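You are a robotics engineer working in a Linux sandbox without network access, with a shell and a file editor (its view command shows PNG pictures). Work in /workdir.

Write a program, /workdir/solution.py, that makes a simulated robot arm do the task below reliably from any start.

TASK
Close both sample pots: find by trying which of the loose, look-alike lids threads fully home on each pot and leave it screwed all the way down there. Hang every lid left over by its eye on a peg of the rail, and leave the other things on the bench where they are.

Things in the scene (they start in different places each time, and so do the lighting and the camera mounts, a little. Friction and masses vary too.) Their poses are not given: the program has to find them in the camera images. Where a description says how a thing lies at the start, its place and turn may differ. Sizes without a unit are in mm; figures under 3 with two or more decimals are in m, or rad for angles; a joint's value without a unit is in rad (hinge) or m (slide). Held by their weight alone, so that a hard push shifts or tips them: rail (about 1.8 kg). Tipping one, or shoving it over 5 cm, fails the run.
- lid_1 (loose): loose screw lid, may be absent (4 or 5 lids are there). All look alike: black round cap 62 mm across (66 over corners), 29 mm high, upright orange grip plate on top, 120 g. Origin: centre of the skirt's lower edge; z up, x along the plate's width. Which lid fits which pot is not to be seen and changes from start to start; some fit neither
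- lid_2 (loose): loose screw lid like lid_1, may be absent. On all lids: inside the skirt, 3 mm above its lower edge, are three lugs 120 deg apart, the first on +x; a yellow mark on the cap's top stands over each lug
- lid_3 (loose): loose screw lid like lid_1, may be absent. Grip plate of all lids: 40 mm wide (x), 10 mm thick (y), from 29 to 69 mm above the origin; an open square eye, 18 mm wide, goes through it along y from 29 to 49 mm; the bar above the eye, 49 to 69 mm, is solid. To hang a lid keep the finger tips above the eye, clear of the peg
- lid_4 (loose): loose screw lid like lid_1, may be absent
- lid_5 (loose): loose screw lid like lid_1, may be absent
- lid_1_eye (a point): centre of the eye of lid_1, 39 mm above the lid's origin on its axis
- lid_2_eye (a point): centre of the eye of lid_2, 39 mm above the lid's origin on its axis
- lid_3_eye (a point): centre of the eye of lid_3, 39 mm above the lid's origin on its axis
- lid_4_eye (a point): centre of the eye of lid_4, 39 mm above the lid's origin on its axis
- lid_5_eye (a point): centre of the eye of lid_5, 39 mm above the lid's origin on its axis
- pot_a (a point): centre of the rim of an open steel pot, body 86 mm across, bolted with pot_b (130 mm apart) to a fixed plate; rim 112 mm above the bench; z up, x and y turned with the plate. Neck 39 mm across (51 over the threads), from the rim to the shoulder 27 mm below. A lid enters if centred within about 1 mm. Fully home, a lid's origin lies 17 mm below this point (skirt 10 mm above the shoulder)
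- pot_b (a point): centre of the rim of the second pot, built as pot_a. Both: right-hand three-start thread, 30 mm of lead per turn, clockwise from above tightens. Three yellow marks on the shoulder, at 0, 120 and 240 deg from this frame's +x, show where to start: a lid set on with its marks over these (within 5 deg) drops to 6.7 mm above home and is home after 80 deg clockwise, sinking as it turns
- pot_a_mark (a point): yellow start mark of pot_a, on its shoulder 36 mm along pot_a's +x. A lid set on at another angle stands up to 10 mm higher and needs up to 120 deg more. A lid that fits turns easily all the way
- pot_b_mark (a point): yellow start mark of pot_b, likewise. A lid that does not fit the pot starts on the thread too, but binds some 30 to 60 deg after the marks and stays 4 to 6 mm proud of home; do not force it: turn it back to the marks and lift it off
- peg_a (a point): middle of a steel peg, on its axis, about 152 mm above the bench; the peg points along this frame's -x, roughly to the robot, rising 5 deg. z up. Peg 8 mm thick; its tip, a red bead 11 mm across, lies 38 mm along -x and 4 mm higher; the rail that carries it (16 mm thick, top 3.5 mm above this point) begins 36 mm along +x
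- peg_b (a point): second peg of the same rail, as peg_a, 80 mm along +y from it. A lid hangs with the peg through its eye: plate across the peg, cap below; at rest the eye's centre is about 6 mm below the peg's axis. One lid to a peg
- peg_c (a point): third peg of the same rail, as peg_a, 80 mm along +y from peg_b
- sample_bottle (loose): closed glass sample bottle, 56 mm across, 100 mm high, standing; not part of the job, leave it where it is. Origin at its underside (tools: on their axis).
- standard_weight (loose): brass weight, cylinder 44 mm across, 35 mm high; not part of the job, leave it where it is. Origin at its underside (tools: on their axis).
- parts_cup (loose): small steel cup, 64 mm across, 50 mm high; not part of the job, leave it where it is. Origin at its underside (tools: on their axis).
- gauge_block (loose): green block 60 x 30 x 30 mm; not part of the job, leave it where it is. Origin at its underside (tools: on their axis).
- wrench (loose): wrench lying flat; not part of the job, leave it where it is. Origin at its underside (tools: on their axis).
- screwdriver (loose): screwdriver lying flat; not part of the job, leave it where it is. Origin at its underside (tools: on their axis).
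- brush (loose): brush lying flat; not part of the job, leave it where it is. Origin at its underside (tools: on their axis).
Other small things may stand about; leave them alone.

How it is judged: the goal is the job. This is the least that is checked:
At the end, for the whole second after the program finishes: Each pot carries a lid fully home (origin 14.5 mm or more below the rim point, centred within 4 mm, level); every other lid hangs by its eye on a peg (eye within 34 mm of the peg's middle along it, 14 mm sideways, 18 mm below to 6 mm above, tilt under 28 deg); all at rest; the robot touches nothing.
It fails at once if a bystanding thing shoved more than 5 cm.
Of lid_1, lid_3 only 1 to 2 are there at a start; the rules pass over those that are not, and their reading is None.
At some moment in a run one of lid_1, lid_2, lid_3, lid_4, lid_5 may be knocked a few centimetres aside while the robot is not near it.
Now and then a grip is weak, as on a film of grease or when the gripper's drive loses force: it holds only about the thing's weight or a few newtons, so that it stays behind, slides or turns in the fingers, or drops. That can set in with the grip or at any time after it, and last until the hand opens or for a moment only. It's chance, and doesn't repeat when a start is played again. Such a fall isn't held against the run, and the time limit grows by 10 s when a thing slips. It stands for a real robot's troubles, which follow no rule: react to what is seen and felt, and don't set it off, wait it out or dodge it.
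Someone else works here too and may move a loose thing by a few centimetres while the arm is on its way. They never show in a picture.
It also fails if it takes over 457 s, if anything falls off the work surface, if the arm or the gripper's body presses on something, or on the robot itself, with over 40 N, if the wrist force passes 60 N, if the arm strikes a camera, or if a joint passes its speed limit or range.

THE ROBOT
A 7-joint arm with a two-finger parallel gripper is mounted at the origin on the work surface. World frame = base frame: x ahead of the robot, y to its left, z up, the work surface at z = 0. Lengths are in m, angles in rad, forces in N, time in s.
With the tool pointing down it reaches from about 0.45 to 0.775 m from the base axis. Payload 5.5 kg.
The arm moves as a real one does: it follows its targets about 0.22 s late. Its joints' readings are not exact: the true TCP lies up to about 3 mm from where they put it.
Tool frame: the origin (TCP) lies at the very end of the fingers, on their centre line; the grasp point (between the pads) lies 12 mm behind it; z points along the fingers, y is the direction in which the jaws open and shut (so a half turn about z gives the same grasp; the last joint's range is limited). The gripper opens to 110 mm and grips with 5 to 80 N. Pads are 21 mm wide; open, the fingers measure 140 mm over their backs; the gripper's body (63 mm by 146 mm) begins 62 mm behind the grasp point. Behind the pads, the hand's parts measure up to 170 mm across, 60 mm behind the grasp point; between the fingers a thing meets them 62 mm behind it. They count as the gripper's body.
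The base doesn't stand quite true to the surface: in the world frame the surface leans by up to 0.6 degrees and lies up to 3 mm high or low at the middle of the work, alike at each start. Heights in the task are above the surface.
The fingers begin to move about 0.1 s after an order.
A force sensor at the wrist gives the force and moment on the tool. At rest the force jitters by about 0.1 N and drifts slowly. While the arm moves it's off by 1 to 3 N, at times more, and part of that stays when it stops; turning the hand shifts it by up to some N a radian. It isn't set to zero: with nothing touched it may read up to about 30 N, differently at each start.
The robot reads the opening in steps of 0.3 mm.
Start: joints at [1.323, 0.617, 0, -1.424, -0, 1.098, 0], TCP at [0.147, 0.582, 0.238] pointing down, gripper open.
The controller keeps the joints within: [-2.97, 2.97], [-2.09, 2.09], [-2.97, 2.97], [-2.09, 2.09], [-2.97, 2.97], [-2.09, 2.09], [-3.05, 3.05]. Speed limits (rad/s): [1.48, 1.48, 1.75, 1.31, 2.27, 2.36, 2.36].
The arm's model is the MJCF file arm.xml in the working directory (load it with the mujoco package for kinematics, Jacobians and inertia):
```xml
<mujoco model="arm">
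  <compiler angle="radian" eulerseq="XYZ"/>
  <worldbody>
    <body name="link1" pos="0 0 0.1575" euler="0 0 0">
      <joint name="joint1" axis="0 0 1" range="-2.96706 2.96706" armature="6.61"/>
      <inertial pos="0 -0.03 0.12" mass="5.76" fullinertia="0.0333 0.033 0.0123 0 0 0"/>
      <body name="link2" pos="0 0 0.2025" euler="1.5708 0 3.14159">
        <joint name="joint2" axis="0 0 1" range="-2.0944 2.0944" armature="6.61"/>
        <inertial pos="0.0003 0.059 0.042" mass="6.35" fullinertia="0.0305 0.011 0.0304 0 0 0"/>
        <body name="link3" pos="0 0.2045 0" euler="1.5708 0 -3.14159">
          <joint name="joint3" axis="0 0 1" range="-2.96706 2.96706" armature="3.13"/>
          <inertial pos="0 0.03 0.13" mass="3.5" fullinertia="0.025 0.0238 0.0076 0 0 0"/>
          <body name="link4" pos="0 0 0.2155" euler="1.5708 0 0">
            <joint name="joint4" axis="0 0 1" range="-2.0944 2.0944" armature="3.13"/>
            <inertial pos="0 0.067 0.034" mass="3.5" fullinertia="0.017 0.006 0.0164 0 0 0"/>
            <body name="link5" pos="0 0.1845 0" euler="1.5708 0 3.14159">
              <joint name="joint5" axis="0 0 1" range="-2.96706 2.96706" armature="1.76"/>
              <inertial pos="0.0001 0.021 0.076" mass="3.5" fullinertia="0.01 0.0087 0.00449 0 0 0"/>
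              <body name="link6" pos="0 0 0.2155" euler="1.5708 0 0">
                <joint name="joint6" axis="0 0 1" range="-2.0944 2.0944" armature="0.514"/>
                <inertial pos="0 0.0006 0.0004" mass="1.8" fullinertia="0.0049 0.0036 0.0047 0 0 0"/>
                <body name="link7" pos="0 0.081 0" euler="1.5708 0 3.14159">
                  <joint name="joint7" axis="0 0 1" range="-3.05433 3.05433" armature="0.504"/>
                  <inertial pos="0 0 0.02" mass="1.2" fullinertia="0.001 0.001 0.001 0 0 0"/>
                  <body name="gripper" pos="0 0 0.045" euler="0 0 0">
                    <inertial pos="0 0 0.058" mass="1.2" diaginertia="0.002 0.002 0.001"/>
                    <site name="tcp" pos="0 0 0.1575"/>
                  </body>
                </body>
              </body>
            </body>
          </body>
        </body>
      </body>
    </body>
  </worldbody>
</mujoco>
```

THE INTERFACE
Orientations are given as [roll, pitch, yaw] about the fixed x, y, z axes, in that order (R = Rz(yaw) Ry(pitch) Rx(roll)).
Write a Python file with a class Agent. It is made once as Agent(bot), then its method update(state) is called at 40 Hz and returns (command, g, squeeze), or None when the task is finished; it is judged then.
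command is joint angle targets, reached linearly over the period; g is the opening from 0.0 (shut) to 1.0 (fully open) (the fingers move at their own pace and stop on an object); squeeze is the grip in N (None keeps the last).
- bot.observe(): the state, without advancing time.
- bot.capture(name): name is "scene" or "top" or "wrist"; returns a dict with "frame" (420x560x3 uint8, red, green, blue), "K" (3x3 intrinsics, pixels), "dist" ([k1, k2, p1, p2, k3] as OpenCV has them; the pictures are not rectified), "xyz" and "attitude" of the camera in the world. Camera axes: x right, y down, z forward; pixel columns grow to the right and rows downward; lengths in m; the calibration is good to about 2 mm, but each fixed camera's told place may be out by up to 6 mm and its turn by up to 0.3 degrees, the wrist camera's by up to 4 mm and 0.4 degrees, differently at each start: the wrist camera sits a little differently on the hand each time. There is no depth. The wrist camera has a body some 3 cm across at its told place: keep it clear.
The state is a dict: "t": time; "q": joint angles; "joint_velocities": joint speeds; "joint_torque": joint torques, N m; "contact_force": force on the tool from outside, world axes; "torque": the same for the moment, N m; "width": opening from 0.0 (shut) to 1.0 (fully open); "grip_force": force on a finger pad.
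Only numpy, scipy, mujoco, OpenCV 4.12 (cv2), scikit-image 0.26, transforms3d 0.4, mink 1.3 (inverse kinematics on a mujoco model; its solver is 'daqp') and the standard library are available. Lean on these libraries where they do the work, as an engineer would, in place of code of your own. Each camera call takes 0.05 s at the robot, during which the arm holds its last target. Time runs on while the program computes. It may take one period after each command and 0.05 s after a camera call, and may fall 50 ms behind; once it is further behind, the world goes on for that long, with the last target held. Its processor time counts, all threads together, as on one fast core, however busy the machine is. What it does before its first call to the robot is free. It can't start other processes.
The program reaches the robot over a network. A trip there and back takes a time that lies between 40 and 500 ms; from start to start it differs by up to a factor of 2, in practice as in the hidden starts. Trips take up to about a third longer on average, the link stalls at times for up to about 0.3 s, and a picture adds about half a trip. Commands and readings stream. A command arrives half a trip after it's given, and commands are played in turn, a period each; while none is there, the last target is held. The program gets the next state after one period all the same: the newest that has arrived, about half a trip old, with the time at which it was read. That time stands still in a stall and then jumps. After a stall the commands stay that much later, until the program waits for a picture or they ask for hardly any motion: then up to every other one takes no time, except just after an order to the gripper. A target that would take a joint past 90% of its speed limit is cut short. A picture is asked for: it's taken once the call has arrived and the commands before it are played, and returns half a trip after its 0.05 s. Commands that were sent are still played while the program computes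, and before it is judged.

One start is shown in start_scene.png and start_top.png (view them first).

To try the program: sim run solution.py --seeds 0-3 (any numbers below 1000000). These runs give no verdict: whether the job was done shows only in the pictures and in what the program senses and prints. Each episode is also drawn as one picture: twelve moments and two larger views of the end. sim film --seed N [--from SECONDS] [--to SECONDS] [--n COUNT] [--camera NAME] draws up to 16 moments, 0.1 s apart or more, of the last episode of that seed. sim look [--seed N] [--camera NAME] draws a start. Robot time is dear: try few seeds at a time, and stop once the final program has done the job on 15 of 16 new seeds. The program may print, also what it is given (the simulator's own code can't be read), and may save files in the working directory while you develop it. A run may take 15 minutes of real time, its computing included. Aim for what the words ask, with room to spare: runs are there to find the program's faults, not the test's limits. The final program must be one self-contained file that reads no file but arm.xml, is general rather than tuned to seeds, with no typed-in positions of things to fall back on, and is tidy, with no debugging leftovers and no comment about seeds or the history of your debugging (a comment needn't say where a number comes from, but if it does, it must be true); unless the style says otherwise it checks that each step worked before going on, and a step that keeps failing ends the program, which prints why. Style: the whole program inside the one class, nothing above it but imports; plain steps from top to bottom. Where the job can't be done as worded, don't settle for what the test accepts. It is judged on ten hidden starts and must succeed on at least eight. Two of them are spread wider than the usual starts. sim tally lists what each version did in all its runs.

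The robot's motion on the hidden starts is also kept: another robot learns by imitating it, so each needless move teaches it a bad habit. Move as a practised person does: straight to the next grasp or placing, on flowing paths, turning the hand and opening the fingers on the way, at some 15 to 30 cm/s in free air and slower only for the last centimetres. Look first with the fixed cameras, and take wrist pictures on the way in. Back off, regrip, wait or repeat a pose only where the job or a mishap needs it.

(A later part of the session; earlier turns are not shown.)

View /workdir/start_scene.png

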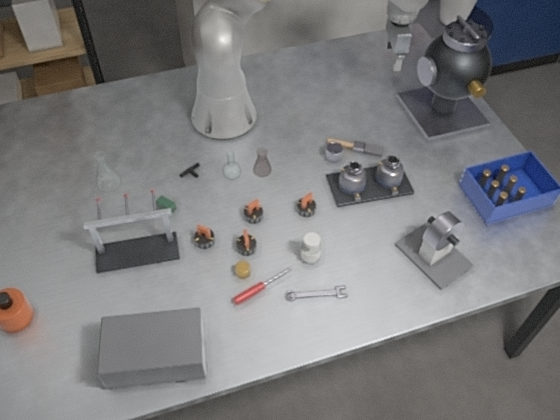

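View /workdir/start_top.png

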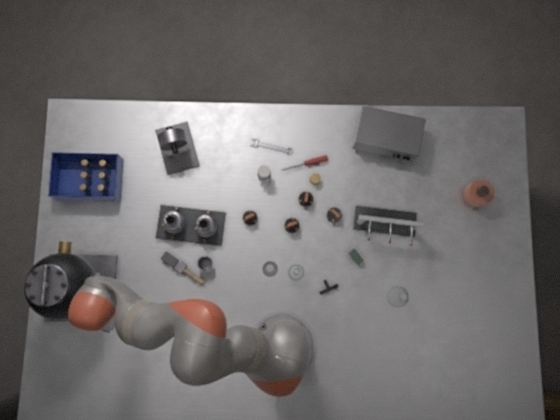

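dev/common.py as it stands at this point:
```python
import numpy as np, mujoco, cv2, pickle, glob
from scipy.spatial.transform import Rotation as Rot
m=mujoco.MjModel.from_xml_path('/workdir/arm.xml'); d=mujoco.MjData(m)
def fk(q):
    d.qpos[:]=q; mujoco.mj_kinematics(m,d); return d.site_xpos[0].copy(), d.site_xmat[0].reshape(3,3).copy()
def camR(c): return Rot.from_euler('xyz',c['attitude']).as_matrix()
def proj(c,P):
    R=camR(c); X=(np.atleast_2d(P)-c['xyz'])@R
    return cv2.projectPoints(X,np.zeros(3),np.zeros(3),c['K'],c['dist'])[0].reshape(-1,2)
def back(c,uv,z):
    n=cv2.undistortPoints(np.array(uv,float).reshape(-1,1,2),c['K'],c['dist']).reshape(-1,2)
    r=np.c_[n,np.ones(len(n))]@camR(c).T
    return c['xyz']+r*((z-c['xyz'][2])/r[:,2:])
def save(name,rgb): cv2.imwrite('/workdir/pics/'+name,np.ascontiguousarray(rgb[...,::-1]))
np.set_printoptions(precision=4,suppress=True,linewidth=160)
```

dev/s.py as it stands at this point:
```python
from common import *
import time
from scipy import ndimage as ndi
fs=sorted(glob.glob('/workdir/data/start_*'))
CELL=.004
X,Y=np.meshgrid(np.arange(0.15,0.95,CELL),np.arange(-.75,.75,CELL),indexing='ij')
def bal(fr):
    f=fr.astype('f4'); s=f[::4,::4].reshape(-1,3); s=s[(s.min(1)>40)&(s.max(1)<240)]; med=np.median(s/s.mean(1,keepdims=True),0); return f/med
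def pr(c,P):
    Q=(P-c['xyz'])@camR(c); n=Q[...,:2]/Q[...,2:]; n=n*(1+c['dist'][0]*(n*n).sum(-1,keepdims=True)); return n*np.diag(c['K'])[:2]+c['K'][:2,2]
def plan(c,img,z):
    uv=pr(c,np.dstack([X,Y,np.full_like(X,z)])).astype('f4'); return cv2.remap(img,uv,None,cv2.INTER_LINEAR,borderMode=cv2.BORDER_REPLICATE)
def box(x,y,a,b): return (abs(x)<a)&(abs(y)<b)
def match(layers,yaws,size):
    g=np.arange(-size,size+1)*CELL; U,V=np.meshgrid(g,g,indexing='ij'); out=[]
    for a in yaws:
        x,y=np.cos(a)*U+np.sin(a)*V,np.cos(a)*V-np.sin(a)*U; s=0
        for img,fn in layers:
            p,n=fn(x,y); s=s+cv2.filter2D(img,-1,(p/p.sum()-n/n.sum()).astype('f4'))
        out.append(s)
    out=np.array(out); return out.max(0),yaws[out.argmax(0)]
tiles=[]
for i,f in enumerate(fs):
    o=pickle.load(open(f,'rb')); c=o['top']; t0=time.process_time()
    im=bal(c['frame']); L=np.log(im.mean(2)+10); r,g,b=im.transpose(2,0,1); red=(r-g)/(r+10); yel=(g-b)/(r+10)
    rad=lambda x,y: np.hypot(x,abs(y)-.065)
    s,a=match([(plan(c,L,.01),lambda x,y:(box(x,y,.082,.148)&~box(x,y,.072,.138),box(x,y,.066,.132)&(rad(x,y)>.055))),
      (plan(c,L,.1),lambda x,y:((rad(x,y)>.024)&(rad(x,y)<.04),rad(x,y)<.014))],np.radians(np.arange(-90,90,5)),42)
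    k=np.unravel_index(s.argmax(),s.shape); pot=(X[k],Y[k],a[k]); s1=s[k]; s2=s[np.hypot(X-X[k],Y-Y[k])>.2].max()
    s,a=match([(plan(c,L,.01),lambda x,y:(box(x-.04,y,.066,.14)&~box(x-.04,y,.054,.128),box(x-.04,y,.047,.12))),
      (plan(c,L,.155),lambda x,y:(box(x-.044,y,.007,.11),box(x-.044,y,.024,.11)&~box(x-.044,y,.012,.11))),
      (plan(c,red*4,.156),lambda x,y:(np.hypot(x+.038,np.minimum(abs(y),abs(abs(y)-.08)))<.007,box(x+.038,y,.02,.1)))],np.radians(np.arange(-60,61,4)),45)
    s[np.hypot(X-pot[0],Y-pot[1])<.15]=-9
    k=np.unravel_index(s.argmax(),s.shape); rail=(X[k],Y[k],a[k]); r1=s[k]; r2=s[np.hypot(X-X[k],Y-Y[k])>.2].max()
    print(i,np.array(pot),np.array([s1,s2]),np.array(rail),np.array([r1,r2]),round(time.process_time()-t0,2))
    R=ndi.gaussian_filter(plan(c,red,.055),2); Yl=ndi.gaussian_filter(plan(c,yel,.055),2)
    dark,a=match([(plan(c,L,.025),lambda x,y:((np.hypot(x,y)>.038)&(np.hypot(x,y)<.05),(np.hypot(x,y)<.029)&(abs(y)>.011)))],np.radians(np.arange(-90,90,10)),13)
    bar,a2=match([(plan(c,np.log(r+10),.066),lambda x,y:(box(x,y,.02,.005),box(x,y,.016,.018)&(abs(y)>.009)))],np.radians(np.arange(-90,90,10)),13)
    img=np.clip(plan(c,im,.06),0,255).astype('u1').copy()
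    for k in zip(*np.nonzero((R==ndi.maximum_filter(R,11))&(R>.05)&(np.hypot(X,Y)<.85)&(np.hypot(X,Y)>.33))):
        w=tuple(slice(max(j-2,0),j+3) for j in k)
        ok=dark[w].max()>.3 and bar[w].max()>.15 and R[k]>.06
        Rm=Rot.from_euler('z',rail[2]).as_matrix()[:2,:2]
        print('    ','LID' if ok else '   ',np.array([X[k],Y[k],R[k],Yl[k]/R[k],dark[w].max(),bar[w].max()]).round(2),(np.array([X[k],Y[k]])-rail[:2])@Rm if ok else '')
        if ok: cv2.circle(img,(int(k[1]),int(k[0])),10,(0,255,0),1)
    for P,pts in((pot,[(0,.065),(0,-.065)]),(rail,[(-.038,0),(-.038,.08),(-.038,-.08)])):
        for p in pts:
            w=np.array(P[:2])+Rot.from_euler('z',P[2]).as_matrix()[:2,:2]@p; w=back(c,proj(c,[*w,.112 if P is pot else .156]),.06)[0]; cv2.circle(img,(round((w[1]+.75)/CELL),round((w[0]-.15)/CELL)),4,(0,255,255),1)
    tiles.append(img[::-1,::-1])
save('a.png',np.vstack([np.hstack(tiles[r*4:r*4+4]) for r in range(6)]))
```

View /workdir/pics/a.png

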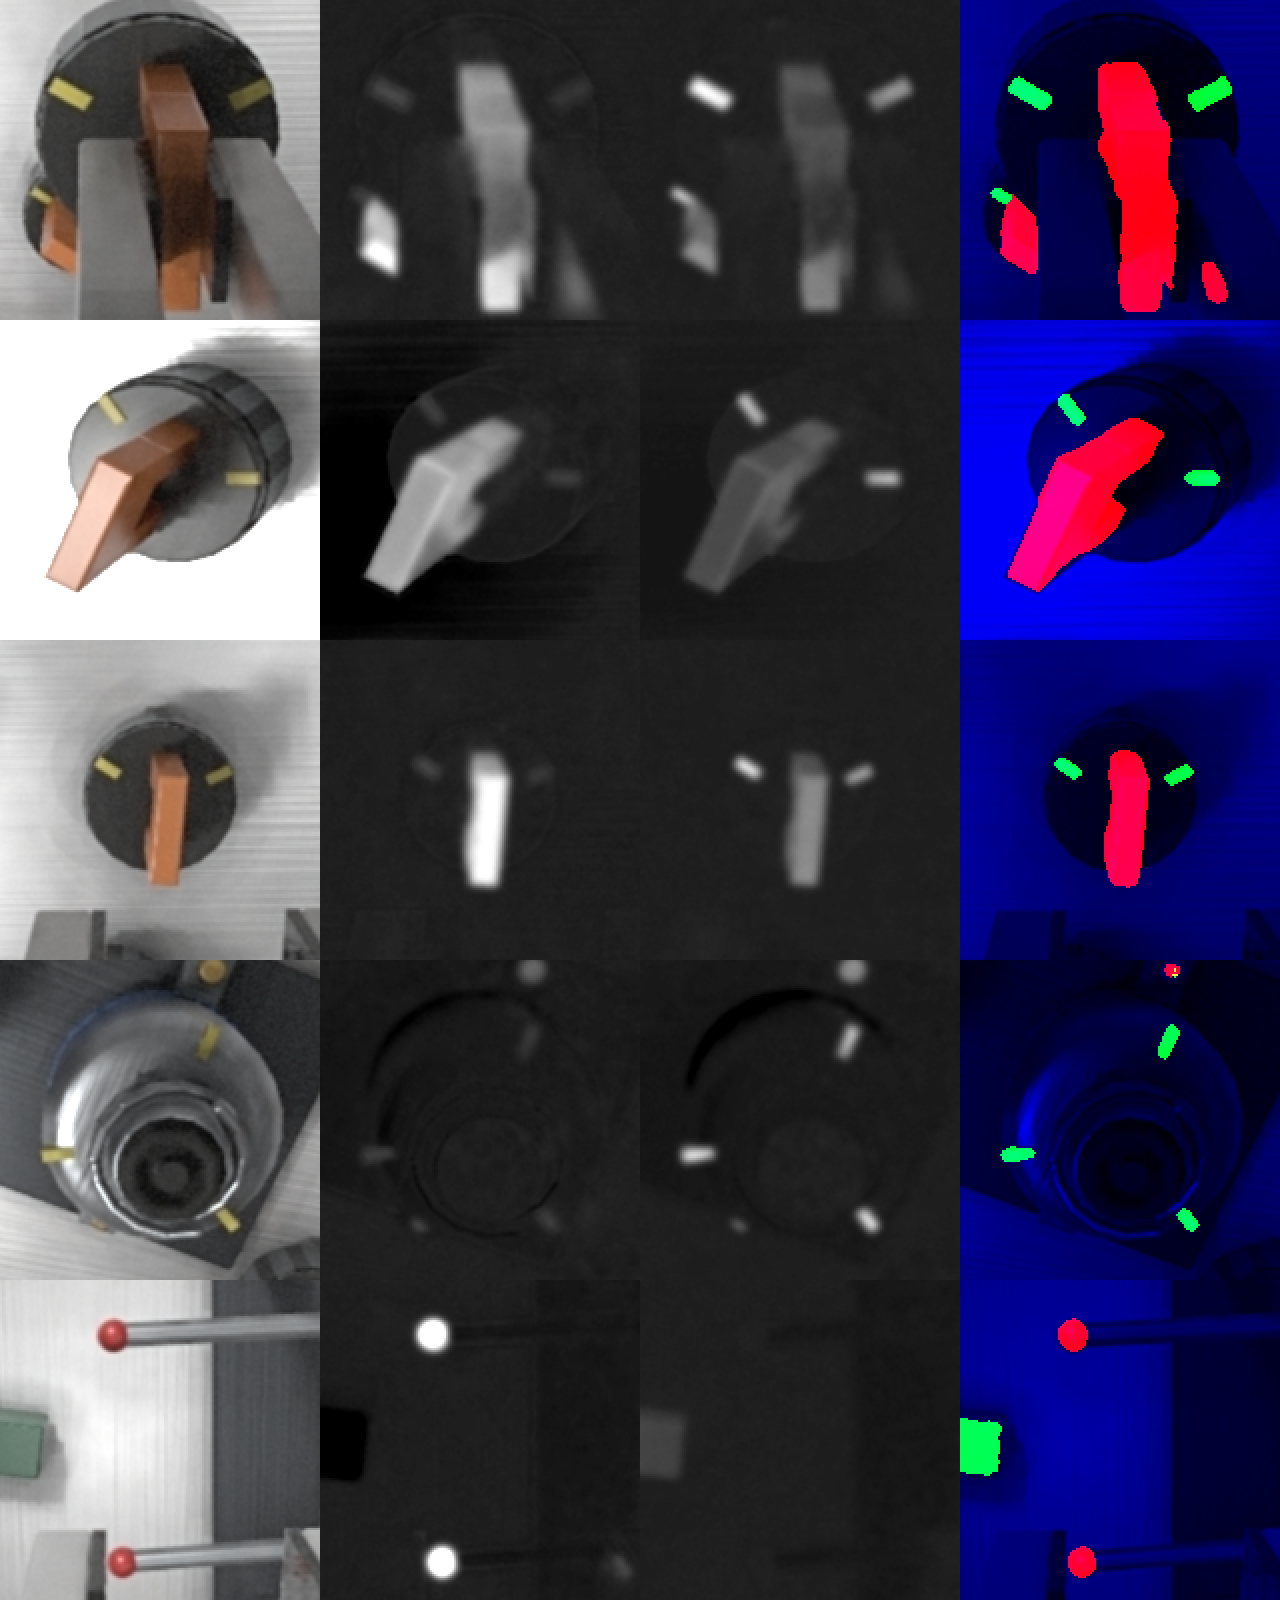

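```bash
cd /workdir; cat > solution.py <<'E'
from types import SimpleNamespace

import cv2
import mink
import mujoco
import numpy as np
from scipy import ndimage
from scipy.optimize import least_squares
from scipy.spatial.transform import Rotation


class Agent:
    class Failed(Exception):
        pass

    class Mishap(Exception):
        pass

    DT = 0.025
    FAST, NEAR, TURN = 0.26, 0.09, 1.7
    JOINT_SPEED = np.array([1.48, 1.48, 1.75, 1.31, 2.27, 2.36, 2.36])
    STROKE = 0.110
    GRIP_Z = 0.052
    CRUISE = 0.135
    THIRDS = np.radians([0, 120, 240])
    SPOKES = np.c_[np.cos(THIRDS), np.sin(THIRDS), np.zeros(3)]
    PLATE = np.array([[x, y, z] for x in (-0.02, 0.02) for y in (-0.005, 0.005) for z in (0.029, 0.069)])
    LID_MARKS = 0.026 * SPOKES + [0, 0, 0.0295]
    RIMS = np.array([[0, -0.065, 0], [0, 0.065, 0]])
    POT_MARKS = (RIMS[:, None] + 0.0368 * SPOKES + [0, 0, -0.027]).reshape(6, 3)
    PEGS = np.array([[0, -0.08, 0], [0, 0, 0], [0, 0.08, 0]])
    BEADS = PEGS + [-0.038, 0, 0.0035]
    CELL = 0.004
    GRID = np.stack(np.meshgrid(np.arange(0.1, 0.95, CELL), np.arange(-0.8, 0.8, CELL), indexing="ij"), -1)

    def __init__(self, bot):
        self.bot = bot
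        model = mujoco.MjModel.from_xml_path("arm.xml")
        self.arm = mink.Configuration(model)
        self.reach = mink.FrameTask("tcp", "site", position_cost=1.0, orientation_cost=0.3)
        self.elbow_up = mink.PostureTask(model, cost=[0, 0, 0.02, 0, 0, 0, 0])
        self.elbow_up.set_target(np.zeros(7))
        self.limits = [mink.ConfigurationLimit(model, min_distance_from_limits=0.02)]
        self.opening, self.squeeze = self.STROKE, 20.0
        self.held = None
        self.camera_fix = np.eye(4)
        self.mark_views, self.bead_views = [], []
        self.open_pots, self.free_pegs = [0, 1], [0, 1, 2]
        self.steps = self.job()

    def update(self, state):
        self.state = state
        try:
            next(self.steps)
        except StopIteration:
            return None
        except (self.Failed, self.Mishap) as why:
            print("Stopped:", why)
            return None
        return self.q, self.opening / self.STROKE, self.squeeze

    def job(self):
        self.q = self.state["q"].copy()
        self.pose = self.measured_pose()
        self.survey()
        yield from self.look_at_pots()
        while self.lids:
            lid = min(self.lids, key=lambda lid: np.linalg.norm(lid.frame[:2, 3] - self.stand[:2, 3]))
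            yield from self.pick(lid)
            for pot in list(self.open_pots):
                if (yield from self.try_on(pot)):
                    break
            else:
                yield from self.hang()
            self.lids = [other for other in self.lids if other is not lid]
        yield from self.wait(1)

    def look_at_pots(self):
        yaw = self.pose[3]
        spot = self.stand[:2, 3] + 0.045 * np.array([np.cos(yaw), np.sin(yaw)])
        self.opening = 0.04
        yield from self.move((np.r_[spot, 0.2, yaw, 0], self.FAST))
        view = self.snap("wrist")
        options = [self.stand, self.stand @ self.frame(yaw=np.pi)]
        self.stand = max(options, key=lambda stand: len(self.pair_up(view, view.marks, self.apply(stand, self.POT_MARKS), 0.03)))
        if self.refine_pots(view, 0.03) < 3:
            raise self.Failed("the pots' marks are not seen")
        self.open_pots.sort(key=lambda pot: abs(self.apply(self.stand, self.RIMS)[pot, 1]))
        self.first_yaw = yaw

    def pick(self, lid):
        self.opening = 0.04
        grasp = self.grasp_pose(lid.frame)
        ahead = np.array([np.cos(grasp[3]), np.sin(grasp[3])])
        yield from self.travel(np.r_[grasp[:2] + 0.015 * ahead, 0.145, grasp[3], 0])
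        view = self.snap("wrist")
        lid.frame = self.find_lid(view, lid.frame)
        grasp = self.grasp_pose(lid.frame)
        yield from self.move((grasp + [0, 0, 0.045, 0, 0], 0.15), (grasp, self.NEAR))
        yield from self.wait(0.15)
        yield from self.close()
        self.held = np.linalg.inv(self.tool(grasp)) @ lid.frame
        print('held', self.held[:3, 3], self.width())

    def close(self):
        self.opening = 0.0
        for _ in range(80):
            yield
            if self.state["grip_force"] > 0.5 * self.squeeze:
                return

    def grasp_pose(self, lid):
        centre = self.apply(lid, [0, 0, self.GRIP_Z])
        yaw = self.nearest_yaw(centre, self.yaw_of(lid) + np.array([0, np.pi]))
        return np.r_[centre, yaw, 0]

    def nearest_yaw(self, spot, yaws, turn=0.0):
        yaws = (np.asarray(yaws)[:, None] + 2 * np.pi * np.arange(-2, 3)).ravel()
        joint7 = np.pi + np.arctan2(spot[1], spot[0]) - yaws
        yaws = yaws[(joint7 > -2.95) & (joint7 + turn < 2.95)]
        return yaws[np.argmin(abs(yaws - self.pose[3]))]

    def carry_pose(self, spot, yaw):
        pose = np.r_[0, 0, 0, yaw, 0]
        pose[:3] = spot - self.tool(pose)[:3, :3] @ self.held[:3, 3]
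        return pose

    def twist_in_hand(self):
        return self.yaw_of(self.tool(np.zeros(5)) @ self.held)

    def check_hold(self, view):
        hand = view.told @ np.linalg.inv(self.mount)
        seen, miss = self.fit_lid(view, hand @ self.held, [0.001, 0.002, 0.001, 0.003, 0.008, 0.005])
        self.held = np.linalg.inv(hand) @ seen
        print('hold', self.held[:3, 3] * 1e3, np.degrees(Rotation.from_matrix((self.tool(np.zeros(5)) @ self.held)[:3, :3]).as_euler('xyz')), miss)

    def try_on(self, pot):
        rim = self.apply(self.stand, self.RIMS[pot])
        yaws = self.yaw_of(self.stand) + self.THIRDS - self.twist_in_hand()
        if len(self.mark_views) < 2:
            yaws = yaws[np.cos(yaws - self.first_yaw) < 0.5]
        yaw = self.nearest_yaw(rim, yaws, 1.7)
        over = self.carry_pose(rim + [0, 0, 0.03], yaw)
        gap = self.pose[:2] - over[:2]
        yield from self.travel(over + np.r_[gap * min(0.09 / np.linalg.norm(gap), 0.6), 0, 0, 0])
        view = self.snap("wrist")
        self.refine_pots(view, 0.008)
        self.check_hold(view)
        rim = self.apply(self.stand, self.RIMS[pot])
        yaws = self.yaw_of(self.stand) + self.THIRDS - self.twist_in_hand()
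        yaw = self.nearest_yaw(rim, yaws, 1.7)
        home = rim - [0, 0, 0.017]
        self.dbg = (home, yaw)

        def at(height, turned):
            return self.carry_pose(home + [0, 0, height], yaw - turned)

        yield from self.move((at(0.042, 0), 0.18), (at(0.019, 0), 0.05))
        yield from self.wait(0.6)
        f0, t0 = self.state["contact_force"], self.state["torque"]
        h = 0.019
        while h > 0.002 and (self.state["contact_force"] - f0)[2] < 3:
            h -= 0.004 * self.DT
            yield from self.step(at(h, 0))
        yield from self.wait(0.8)
        print('touch', h, (self.tool(self.measured_pose()) @ self.held)[:3, 3] - home, self.state["contact_force"] - f0)
        if h > 0.01:
            raise self.Failed('rim')
        h = 0.0075
        yield from self.move((at(h, 0), 0.01))
        a = 0
        while a < 1.7 and abs((self.state["torque"] - t0)[2]) < 0.2:
            a += np.radians(15) * self.DT
            yield from self.step(at(h - a * 0.03 / 2 / np.pi, a))
        turned = yaw - self.measured_pose()[3]
        print('turned', np.degrees([a, turned]))
        yield from self.wait(1)
        if turned > 1.22:
            self.opening = 0.04
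            self.held = None
            self.open_pots.remove(pot)
            yield from self.wait(0.5)
            yield from self.move((self.pose + [0, 0, 0.06, 0, 0], 0.15))
            self.snap("wrist")
            return True
        while a > 0:
            a -= np.radians(40) * self.DT
            yield from self.step(at(h - a * 0.03 / 2 / np.pi, a))
        yield from self.wait(0.4)
        yield from self.move((at(0.02, 0), 0.02), (at(0.045, 0), 0.1))
        return False

    def hang(self):
        peg = self.free_pegs[0]
        yaw = self.nearest_yaw(self.rail[:3, 3], self.yaw_of(self.rail) + np.array([-np.pi / 2]))

        def at(along, up):
            eye = self.apply(self.rail, self.PEGS[peg] + [along, 0, up - 0.0875 * along])
            return self.carry_pose(eye - [0, 0, 0.039], yaw)

        yield from self.travel(at(-0.10, 0.015))
        view = self.snap("wrist")
        self.refine_rail(view)
        self.check_hold(view)
        yaw = self.nearest_yaw(self.rail[:3, 3], self.yaw_of(self.rail) + np.array([-np.pi / 2]))
        yield from self.move((at(-0.078, 0), 0.1), (at(-0.05, 0), 0.06), (at(-0.01, 0), 0.04), (at(-0.01, -0.003), 0.02))
        yield from self.wait(0.2)
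        self.opening, self.held = 0.024, None
        yield from self.wait(0.3)
        yield from self.move((self.pose + [0, 0, 0.06, 0, 0], 0.15))
        self.snap("wrist")
        self.free_pegs.remove(peg)

    # motion

    def obstacles(self):
        balls = []
        for pot, rim in enumerate(self.apply(self.stand, self.RIMS)):
            balls.append(np.r_[rim - [0, 0, 0.043], 0.045])
            if pot not in self.open_pots:
                balls.append(np.r_[rim + [0, 0, 0.03], 0.032])
        for y in np.arange(-0.115, 0.116, 0.01):
            balls.append(np.r_[self.apply(self.rail, [0.044, y, -0.004]), 0.011])
        for peg in range(3):
            for x in np.arange(-0.038, 0.04, 0.008):
                balls.append(np.r_[self.apply(self.rail, self.PEGS[peg] + [x, 0, -0.0875 * x]), 0.006])
            if peg not in self.free_pegs:
                balls.append(np.r_[self.apply(self.rail, self.PEGS[peg] + [-0.01, 0, 0]), 0.033])
        return np.array(balls)

    def travel(self, goal):
        start, balls = self.pose, self.obstacles()
        share = np.linspace(0, 1, 41)
        line = start + share[:, None] * (goal - start)
        apart = np.linalg.norm(line[:, None, :2] - balls[:, :2], axis=2) - balls[:, 3]
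        tops = balls[:, 2] + balls[:, 3] + 0.02
        below = 0 if self.held is None else self.GRIP_Z
        need = np.maximum(np.where(apart < 0.045, tops + below, 0), np.where(apart < 0.095, tops - 0.072, 0)).max(1)
        need = np.maximum(need, min(goal[2], self.CRUISE + below))
        line[:, 2] = np.maximum(line[:, 2], need)
        corners = [0]
        while corners[-1] < 40:
            i = corners[-1]
            slope = (line[i + 1:, 2] - line[i, 2]) / (share[i + 1:] - share[i])
            corners.append(40 - np.argmax(np.round(slope[::-1], 6)))
        yield from self.move(*[(line[i], self.FAST) for i in corners], (goal, self.FAST))

    def move(self, *legs):
        poses, times = [self.pose], [0.0]
        for pose, speed in legs:
            change = pose - poses[-1]
            poses.append(pose)
            times.append(times[-1] + max(np.linalg.norm(change[:3]) / speed, abs(change[3]) / self.TURN, abs(change[4]) / 0.6, 1e-4))
        window = np.hanning(17)
        clock = np.arange(-16, times[-1] / self.DT + 17) * self.DT
        path = [np.convolve(np.interp(clock, times, column), window / window.sum(), "valid") for column in np.transpose(poses)]
        for pose in np.transpose(path)[2:]:
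            yield from self.step(pose)

    def step(self, pose):
        start, goal = self.q, self.solve(pose, self.q, 2)
        periods = max(1, int(np.ceil(np.max(abs(goal - start) / (0.85 * self.JOINT_SPEED * self.DT)))))
        self.pose = pose
        for i in range(1, periods + 1):
            self.q = start + (goal - start) * i / periods
            yield

    def wait(self, seconds):
        for _ in range(round(seconds / self.DT)):
            yield

    def solve(self, pose, q, rounds):
        self.arm.update(q)
        self.reach.set_target(mink.SE3.from_matrix(self.tool(pose)))
        for _ in range(rounds):
            self.arm.integrate_inplace(mink.solve_ik(self.arm, [self.reach, self.elbow_up], 1.0, "daqp", 1e-6, limits=self.limits), 1.0)
        return self.arm.q.copy()

    def measured_pose(self):
        q = self.state["q"]
        self.arm.update(q)
        hand = self.arm.get_transform_frame_to_world("tcp", "site").as_matrix()
        rough = np.pi + q[0] - q[6]
        return np.r_[hand[:3, 3], rough + self.wrap(self.yaw_of(hand) - rough), np.arcsin(hand[2, 0])]

    def width(self):
        return self.state["width"] * self.STROKE

    # vision

    def snap(self, name):
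        shot = self.bot.capture(name)
        self.state = self.bot.observe()
        rgb = cv2.undistort(shot["frame"].astype(np.float32), shot["K"], shot["dist"])
        lit = rgb[::4, ::4].reshape(-1, 3)
        lit = lit[(lit.min(1) > 30) & (lit.max(1) < 240)]
        rgb /= np.median(lit / lit.mean(1, keepdims=True), axis=0)
        told = self.frame(shot["xyz"], *shot["attitude"])
        view = SimpleNamespace(rgb=rgb, K=shot["K"], told=told, wrist=name == "wrist")
        if view.wrist:
            r, g, b = cv2.split(cv2.GaussianBlur(rgb, (0, 0), 0.6))
            red, yellow = r - g, g - b
            view.marks = self.blobs(yellow, (yellow - 1.5 * abs(red) > 0.05 * (g + 40)))
            view.beads = self.blobs(red, (red > 0.15 * (r + 20)) & (yellow < 0.2 * red))
            view.plates = self.blobs(red, (red > 0.11 * (r + 20)) & (yellow > 0.2 * red) & (yellow < red))
        return view

    @staticmethod
    def blobs(strength, gate):
        peak = np.maximum(cv2.dilate(strength, np.ones((7, 7))), 1)
        labels, _ = ndimage.label(gate & (strength > 0.5 * peak))
        cover = np.clip(2 * strength / peak - 0.5, 0, 1)
        found = []
        for index, box in enumerate(ndimage.find_objects(labels), 1):
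            box = tuple(slice(max(side.start - 1, 0), side.stop + 1) for side in box)
            inside = (labels[box] == index).astype(np.uint8)
            if inside.sum() >= 15:
                corner = np.array([box[1].start, box[0].start])
                weight = cover[box] * cv2.dilate(inside, np.ones((3, 3)))
                found.append(SimpleNamespace(centre=corner + ndimage.center_of_mass(weight)[::-1], area=weight.sum(),
                                             pixels=corner + np.argwhere(inside)[:, ::-1]))
        return found

    def camera(self, view):
        return view.told @ self.camera_fix if view.wrist else view.told

    def project(self, view, points, camera=None):
        camera = self.camera(view) if camera is None else camera
        rays = (points - camera[:3, 3]) @ camera[:3, :3] @ view.K.T
        return rays[..., :2] / rays[..., 2:]

    def locate(self, view, blob, height):
        camera = self.camera(view)
        ray = camera[:3, :3] @ np.linalg.solve(view.K, np.r_[blob.centre, 1])
        depth = (height - camera[2, 3]) / ray[2]
        return camera[:3, 3] + depth * ray, blob.area * (depth / view.K[0, 0]) ** 2 * 1e6

    def pair_up(self, view, blobs, points, reach, sizes=(35, 110)):
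        located = [(blob, *self.locate(view, blob, points[:, 2].mean())) for blob in blobs]
        located = [(blob, spot) for blob, spot, size in located if sizes[0] < size < sizes[1]]
        if not located:
            return []
        shifts = np.array([spot for _, spot in located])[:, None, :2] - points[:, :2]
        best = []
        for shift in sorted(shifts[np.linalg.norm(shifts, axis=2) < reach], key=np.linalg.norm):
            miss = np.linalg.norm(shifts - shift, axis=2)
            pairs = [(j, located[i][0]) for j, i in enumerate(miss.argmin(0)) if miss[i, j] < 0.009]
            best = max(best, pairs, key=len)
        return best

    def refine_pots(self, view, reach):
        marks, eye = self.apply(self.stand, self.POT_MARKS), self.camera(view)[:3, 3]
        rims = self.apply(self.stand, self.RIMS).repeat(3, 0)
        sight = marks + (eye - marks) * 0.027 / (eye - marks)[:, 2:]
        clear = np.linalg.norm((sight - rims)[:, :2], axis=1) > 0.029
        pairs = [(j, blob) for j, blob in self.pair_up(view, view.marks, marks, reach) if clear[j] and j // 3 in self.open_pots]
        print('potmarks', [(j, round(self.locate(view, b, marks[j, 2])[1])) for j, b in pairs])
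        if pairs:
            self.mark_views.append((view, self.POT_MARKS[[j for j, _ in pairs]], np.array([blob.centre for _, blob in pairs])))

        def misfit(x):
            stand, fix = self.frame(x[:3], *x[3:6]), self.frame(x[6:9], *x[9:])
            errors = [(self.project(v, self.apply(stand, points), v.told @ fix) - seen).ravel() / 0.4 for v, points, seen in self.mark_views]
            return np.r_[np.concatenate(errors), (x[2] - 0.112) / 0.005, x[3:5] / 0.006, x[6:9] / 0.003, x[9:] / 0.006]

        if pairs:
            start = np.r_[self.unframe(self.stand), self.unframe(self.camera_fix)]
            fit = least_squares(misfit, start, loss="soft_l1", x_scale=0.003, ftol=1e-4)
            x = fit.x
            self.stand, self.camera_fix = self.frame(x[:3], *x[3:6]), self.frame(x[6:9], *x[9:])
            print('pots', x * 1e3, np.sqrt(np.mean(fit.fun[:-9] ** 2)) * .4)
        return len(pairs)

    def refine_rail(self, view):
        pairs = self.pair_up(view, view.beads, self.apply(self.rail, self.BEADS), 0.035, (70, 150))
        self.bead_views.append((view, self.BEADS[[j for j, _ in pairs]], np.array([blob.centre for _, blob in pairs])))
        start = self.unframe(self.rail)[[0, 1, 2, 5]]

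        def misfit(x):
            rail = self.frame(x[:3], yaw=x[3])
            errors = [(self.project(v, self.apply(rail, points)) - seen).ravel() / (0.5 if v is view else 2) for v, points, seen in self.bead_views]
            return np.r_[np.concatenate(errors), (x[2] - 0.152) / 0.005, (x[3] - start[3]) / 0.05]

        fit = least_squares(misfit, start, loss="soft_l1", x_scale=0.003)
        x = fit.x
        print('rail', [(j, round(self.locate(view, b, x[2])[1])) for j, b in pairs], start, x, fit.fun)
        self.rail = self.frame(x[:3], yaw=x[3])

    def find_lid(self, view, guess):
        spots = [self.locate(view, blob, 0.055) for blob in view.plates]
        spot = min((spot for spot, size in spots if 300 < size < 2500), key=lambda spot: np.linalg.norm(spot[:2] - guess[:2, 3]))
        start = self.frame([*spot[:2], 0], yaw=self.yaw_of(guess))
        slack = [0.02, 0.02, 0.003, 0.005, 0.005, 1.0]
        rough, _ = self.fit_lid(view, start, slack, marks=False)
        options = [rough, rough @ self.frame(yaw=np.pi)]
        rough = max(options, key=lambda lid: len(self.pair_up(view, view.marks, self.apply(lid, self.LID_MARKS), 0.006)))
        lid, miss = self.fit_lid(view, self.frame([*rough[:2, 3], 0], yaw=self.yaw_of(rough)), slack)
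        print('lid', self.unframe(guess), self.unframe(rough), self.unframe(lid), miss)
        return lid

    def fit_lid(self, view, guess, slack, marks=True):
        centre = self.apply(guess, [0, 0, 0.055])
        near = [blob for blob in view.plates if np.linalg.norm(self.locate(view, blob, centre[2])[0] - centre) < 0.02]
        hull = cv2.convexHull(np.vstack([blob.pixels for blob in near]).astype(np.float32))[:, 0]
        hull = np.r_[hull, hull[:1]]
        length = np.r_[0, np.cumsum(np.linalg.norm(np.diff(hull, axis=0), axis=1))]
        outline = np.c_[tuple(np.interp(np.linspace(0, length[-1], 60, endpoint=False), length, side) for side in hull.T)]
        pairs = self.pair_up(view, view.marks, self.apply(guess, self.LID_MARKS), 0.008) if marks else []
        points, seen = self.LID_MARKS[[j for j, _ in pairs]], np.reshape([blob.centre for _, blob in pairs], (-1, 2))
        pivot = np.array([0, 0, 0.06])

        def moved(x):
            return guess @ self.frame(pivot + x[:3], *x[3:]) @ self.frame(-pivot)

        def outside(lid):
            corners = self.project(view, self.apply(lid, self.PLATE))
            corners = corners[cv2.convexHull(corners.astype(np.float32), returnPoints=False)[:, 0]]
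            edges = np.roll(corners, -1, 0) - corners
            normals = edges[:, ::-1] * [1, -1] / np.linalg.norm(edges, axis=1, keepdims=True)
            return np.max(outline @ normals.T - (corners * normals).sum(1), axis=1) + 0.3

        def misfit(x):
            lid = moved(x)
            return np.r_[outside(lid) / 2.5, (self.project(view, self.apply(lid, points)) - seen).ravel() / 0.4, x / slack]

        fit = least_squares(misfit, np.zeros(6), loss="soft_l1", x_scale=[0.001] * 3 + [0.03] * 3, ftol=1e-4)
        lid = moved(fit.x)
        print('   fit', [(j, round(self.locate(view, b, centre[2] - .026)[1])) for j, b in pairs], fit.fun[60:-6] * .4, np.median(outside(lid)))
        return lid, np.median(abs(outside(lid)))

    def plan_view(self, view, image, height):
        pixels = self.project(view, np.dstack([self.GRID, np.full(self.GRID.shape[:2], height)]))
        return cv2.remap(image, pixels.astype(np.float32), None, cv2.INTER_LINEAR, borderMode=cv2.BORDER_REPLICATE)

    def match(self, layers, yaws, size):
        u, v = self.CELL * np.mgrid[-size:size + 1, -size:size + 1]
        scores = np.zeros((len(yaws), *self.GRID.shape[:2]), np.float32)
        for score, yaw in zip(scores, yaws):
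            for image, pattern in layers:
                high, low = pattern(np.cos(yaw) * u + np.sin(yaw) * v, np.cos(yaw) * v - np.sin(yaw) * u)
                score += cv2.filter2D(image, -1, (high / high.sum() - low / low.sum()).astype(np.float32))
        return scores.max(0), yaws[scores.argmax(0)]

    def survey(self):
        wrist = self.snap("wrist")
        self.mount = np.linalg.inv(self.tool(self.pose)) @ wrist.told
        view = self.snap("top")
        r, g, b = cv2.split(view.rgb)
        light, red = np.log((r + g + b) / 3 + 10), np.clip((r - g) / (r + 10), 0, 1)
        reachable = abs(np.linalg.norm(self.GRID, axis=2) - 0.6) < 0.24

        def box(x, y, a, b):
            return (abs(x) < a) & (abs(y) < b)

        def ring(x, y, inner, outer):
            return (np.hypot(x, y) >= inner) & (np.hypot(x, y) < outer)

        def best(score, yaw, allowed, height):
            cell = np.unravel_index(np.argmax(score * allowed), score.shape)
            print('score', score[cell], score[allowed & (np.linalg.norm(self.GRID - self.GRID[cell], axis=2) > .15)].max())
            return self.frame([*self.GRID[cell], height], yaw=yaw[cell])

        bench = self.plan_view(view, light, 0.01)
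        self.stand = best(*self.match([
            (bench, lambda x, y: (box(x, y, 0.082, 0.148) & ~box(x, y, 0.072, 0.138), box(x, y, 0.066, 0.132) & ring(x, abs(y) - 0.065, 0.055, 1))),
            (self.plan_view(view, light, 0.1), lambda x, y: (ring(x, abs(y) - 0.065, 0.024, 0.04), ring(x, abs(y) - 0.065, 0, 0.014))),
        ], np.radians(np.arange(-90, 90, 5)), 42), reachable, 0.112)
        self.rail = best(*self.match([
            (bench, lambda x, y: (box(x - 0.062, y, 0.066, 0.14) & ~box(x - 0.062, y, 0.054, 0.128), box(x - 0.062, y, 0.047, 0.12))),
            (self.plan_view(view, light, 0.155), lambda x, y: (box(x - 0.044, y, 0.007, 0.11), box(x - 0.044, y, 0.024, 0.11) & (abs(x - 0.044) > 0.012))),
            (self.plan_view(view, 5 * red, 0.156), lambda x, y: (ring(x + 0.038, np.minimum(abs(y), abs(abs(y) - 0.08)), 0, 0.007), box(x + 0.038, y, 0.02, 0.1))),
        ], np.radians(np.arange(-75, 76, 3)), 47), reachable & (np.linalg.norm(self.GRID - self.stand[:2, 3], axis=2) > 0.15), 0.152)
        yaws = np.radians(np.arange(-90, 90, 10))
        dark, _ = self.match([(self.plan_view(view, light, 0.025), lambda x, y: (ring(x, y, 0.038, 0.05), ring(x, y, 0, 0.029) & (abs(y) > 0.011)))], yaws, 13)
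        bar, yaw = self.match([(self.plan_view(view, np.log(r + 10), 0.066), lambda x, y: (box(x, y, 0.02, 0.005), box(x, y, 0.016, 0.018) & (abs(y) > 0.009)))], yaws, 13)
        orange = ndimage.gaussian_filter(self.plan_view(view, red, 0.055), 2)
        yellow = ndimage.gaussian_filter(self.plan_view(view, (g - b) / (r + 10), 0.055), 2)
        score = (dark + bar) * (orange > 0.06) * (yellow > 0.15 * orange) * (yellow < 0.75 * orange) * (bar > 0.15) * reachable
        cells = np.argwhere((score == ndimage.maximum_filter(score, 21)) & (score > 0.55))
        self.lids = [SimpleNamespace(frame=self.frame([*self.GRID[i, j], 0], yaw=yaw[i, j]), tried=[]) for i, j in cells]

    # geometry

    @staticmethod
    def frame(xyz=(0, 0, 0), roll=0.0, pitch=0.0, yaw=0.0):
        matrix = np.eye(4)
        matrix[:3, :3], matrix[:3, 3] = Rotation.from_euler("xyz", [roll, pitch, yaw]).as_matrix(), xyz
        return matrix

    @staticmethod
    def unframe(frame):
        return np.r_[frame[:3, 3], Rotation.from_matrix(frame[:3, :3]).as_euler("xyz")]

    def tool(self, pose):
        return self.frame(pose[:3], np.pi, -pose[4], pose[3])

    @staticmethod
    def apply(frame, points):
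        return np.asarray(points) @ frame[:3, :3].T + frame[:3, 3]

    @staticmethod
    def yaw_of(frame):
        return np.arctan2(frame[1, 0], frame[0, 0])

    @staticmethod
    def wrap(angle):
        return (angle + np.pi) % (2 * np.pi) - np.pi
E
cat > dev/wrap.txt <<'E'


import pickle as _pk, time as _tm, traceback as _tb, os as _os
np.set_printoptions(precision=4, suppress=True, linewidth=170, legacy='1.25')
_Base = Agent
class _Bot:
    def __init__(s, bot, owner): s.b = bot; s.o = owner
    def observe(s): return s.b.observe()
    def capture(s, n):
        c = s.b.capture(n); s.o._pics.append((n, c, len(s.o._log), s.o._where(), s.b.observe()['t'], None if s.o.held is None else s.o.held.copy(), s.o.camera_fix.copy())); return c
class Agent(_Base):
    def __init__(s, bot):
        s._log = []; s._pics = []; s._last = None; s._t0 = _tm.time()
        super().__init__(_Bot(bot, s))
    def _where(s):
        import sys
        g = s.steps; out = []
        if g.gi_running:
            f = sys._getframe()
            while f: out.append(f.f_code.co_name); f = f.f_back
            return '/'.join(n for n in out[::-1] if hasattr(_Base, n) and n not in ('update', 'snap'))
        while g is not None and hasattr(g, 'gi_code'): out.append(g.gi_code.co_name); g = g.gi_yieldfrom
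        return '/'.join(out)
    def update(s, st):
        try: r = super().update(st)
        except Exception: print(_tb.format_exc()); r = None
        s._log.append(dict(st=st, q=s.q.copy(), pose=s.pose.copy(), g=s.opening, f=s.squeeze, w=s._where(), held=None if s.held is None else s.held.copy(), dbg=getattr(s, 'dbg', None)))
        if r is None:
            n = f'/workdir/data/run_{s._t0:.2f}.pkl'; _pk.dump((s._log, s._pics), open(n, 'wb')); print('saved', n, 't', st['t'])
        return r
E
cat > dev/go.sh <<'E'
#!/bin/bash
cd /workdir; cat ${2:-solution.py} dev/wrap.txt > dev/_run.py; sim run dev/_run.py --seeds $1
E
chmod +x dev/go.sh
cat > dev/s.py <<'E'
import sys; sys.path.insert(0,'/workdir')
from common import *
import os,time; os.chdir('/workdir')
from solution import Agent
class Bot:
    def __init__(s,o): s.o=o
    def capture(s,n): return s.o[n]
    def observe(s): return s.o['st']
tiles=[]
for i,f in enumerate(sorted(glob.glob('/workdir/data/start_*'))):
    o=pickle.load(open(f,'rb')); a=Agent(Bot(o)); a.state=o['st']; a.q=o['st']['q']; a.pose=a.measured_pose(); t=time.process_time(); a.survey(); t=time.process_time()-t
    print(i,len(a.lids),round(t,2),a.unframe(a.rail)[[0,1,5]])
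    c=o['top']; im=cv2.resize(c['frame'],None,fx=1.2,fy=1.2,interpolation=cv2.INTER_CUBIC)
    def dot(P,col,r=4):
        for p in proj(c,P): cv2.circle(im,tuple(np.round((p+.5)*1.2-.5).astype(int)),r,col,1)
    dot(a.apply(a.rail,a.BEADS),(0,255,255)); dot(a.apply(a.stand,a.RIMS),(0,255,255))
    for l in a.lids: dot(a.apply(l.frame,[[.035,0,.066],[-.035,0,.066]]),(0,255,0),2)
    tiles.append(im[170:340,160:560])
save('a.png',np.vstack([np.hstack(tiles[r*4:r*4+4]) for r in range(6)]))
E
cd dev; python s.py | paste - - -
```

View /workdir/pics/a.png

```text
score 1.713078 1.0317428	score 1.684384 0.6295197	0 4 1.18 [ 0.528  -0.316   0.0524]
score 1.545168 0.75120926	score 1.442105 0.69879794	1 4 1.16 [ 0.528  -0.264  -0.3142]
score 1.838305 0.9337743	score 1.4987998 0.6594865	2 5 1.13 [ 0.456  -0.368   0.1047]
score 1.7577126 0.78221345	score 1.4618412 0.64337754	3 6 1.16 [ 0.62   -0.276  -0.2618]
score 1.8686519 1.0510834	score 1.710007 0.6932497	4 5 1.12 [ 0.464  -0.424  -0.2094]
score 1.7448778 0.90290976	score 1.4136349 0.6141709	5 4 1.03 [ 0.496  -0.276   0.1047]
score 1.7147104 0.88486874	score 1.5085889 0.57892835	6 4 1.04 [ 0.576  -0.296   0.1047]
score 1.158503 0.66363704	score 1.1540625 0.59613556	7 4 0.99 [ 0.648  -0.216  -0.3665]
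score 1.6349751 0.8907223	score 1.5270987 0.6593007	8 4 0.99 [ 0.6    -0.224  -0.2618]
score 1.8886259 1.1556697	score 1.7440579 0.634421	9 4 1.01 [ 0.54   -0.384  -0.2618]
score 1.575908 0.8585823	score 1.3216819 0.64392215	10 5 1.12 [ 0.44   -0.396  -0.0524]
score 1.1091332 0.8261341	score 1.451744 0.602114	11 5 1.2 [ 0.528  -0.356  -0.3142]
score 2.0551393 1.030529	score 1.5237808 0.8330572	12 4 1.09 [ 0.464  -0.42   -0.1571]
score 1.165369 0.7167752	score 1.2590132 0.5053596	13 4 1.09 [ 0.564  -0.204  -0.1571]
score 1.1707351 0.54254174	score 0.8095147 0.550018	14 4 1.13 [ 0.516  -0.328  -0.2094]
score 1.6199365 0.71648854	score 1.2542744 0.66728085	15 5 1.16 [ 0.444  -0.36   -0.2618]
score 1.7313511 0.96684647	score 1.6243124 0.588737	16 5 1.14 [ 0.564  -0.296  -0.0524]
score 1.1624341 0.77749753	score 1.3322339 0.667141	17 5 1.15 [ 0.616  -0.2    -0.1047]
score 1.2027986 0.763012	score 1.4470047 0.5982679	18 4 1.1 [ 0.656  -0.228  -0.1571]
score 1.5895355 0.8401668	score 1.3987198 0.5791061	19 4 1.12 [ 0.504 -0.364  0.   ]
score 1.5577564 0.62178665	score 0.92044383 0.6684264	20 5 1.1 [ 0.464 -0.372  0.   ]
score 0.95453966 0.63834155	score 1.1243304 0.49169976	21 4 1.17 [ 0.604  -0.332  -0.3142]
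score 1.719024 0.78935385	score 1.29694 0.71318233	22 4 1.16 [ 0.504  -0.28   -0.1047]
score 1.642165 0.76825166	score 1.201781 0.6443378	23 4 1.17 [ 0.5    -0.296  -0.2094]
```

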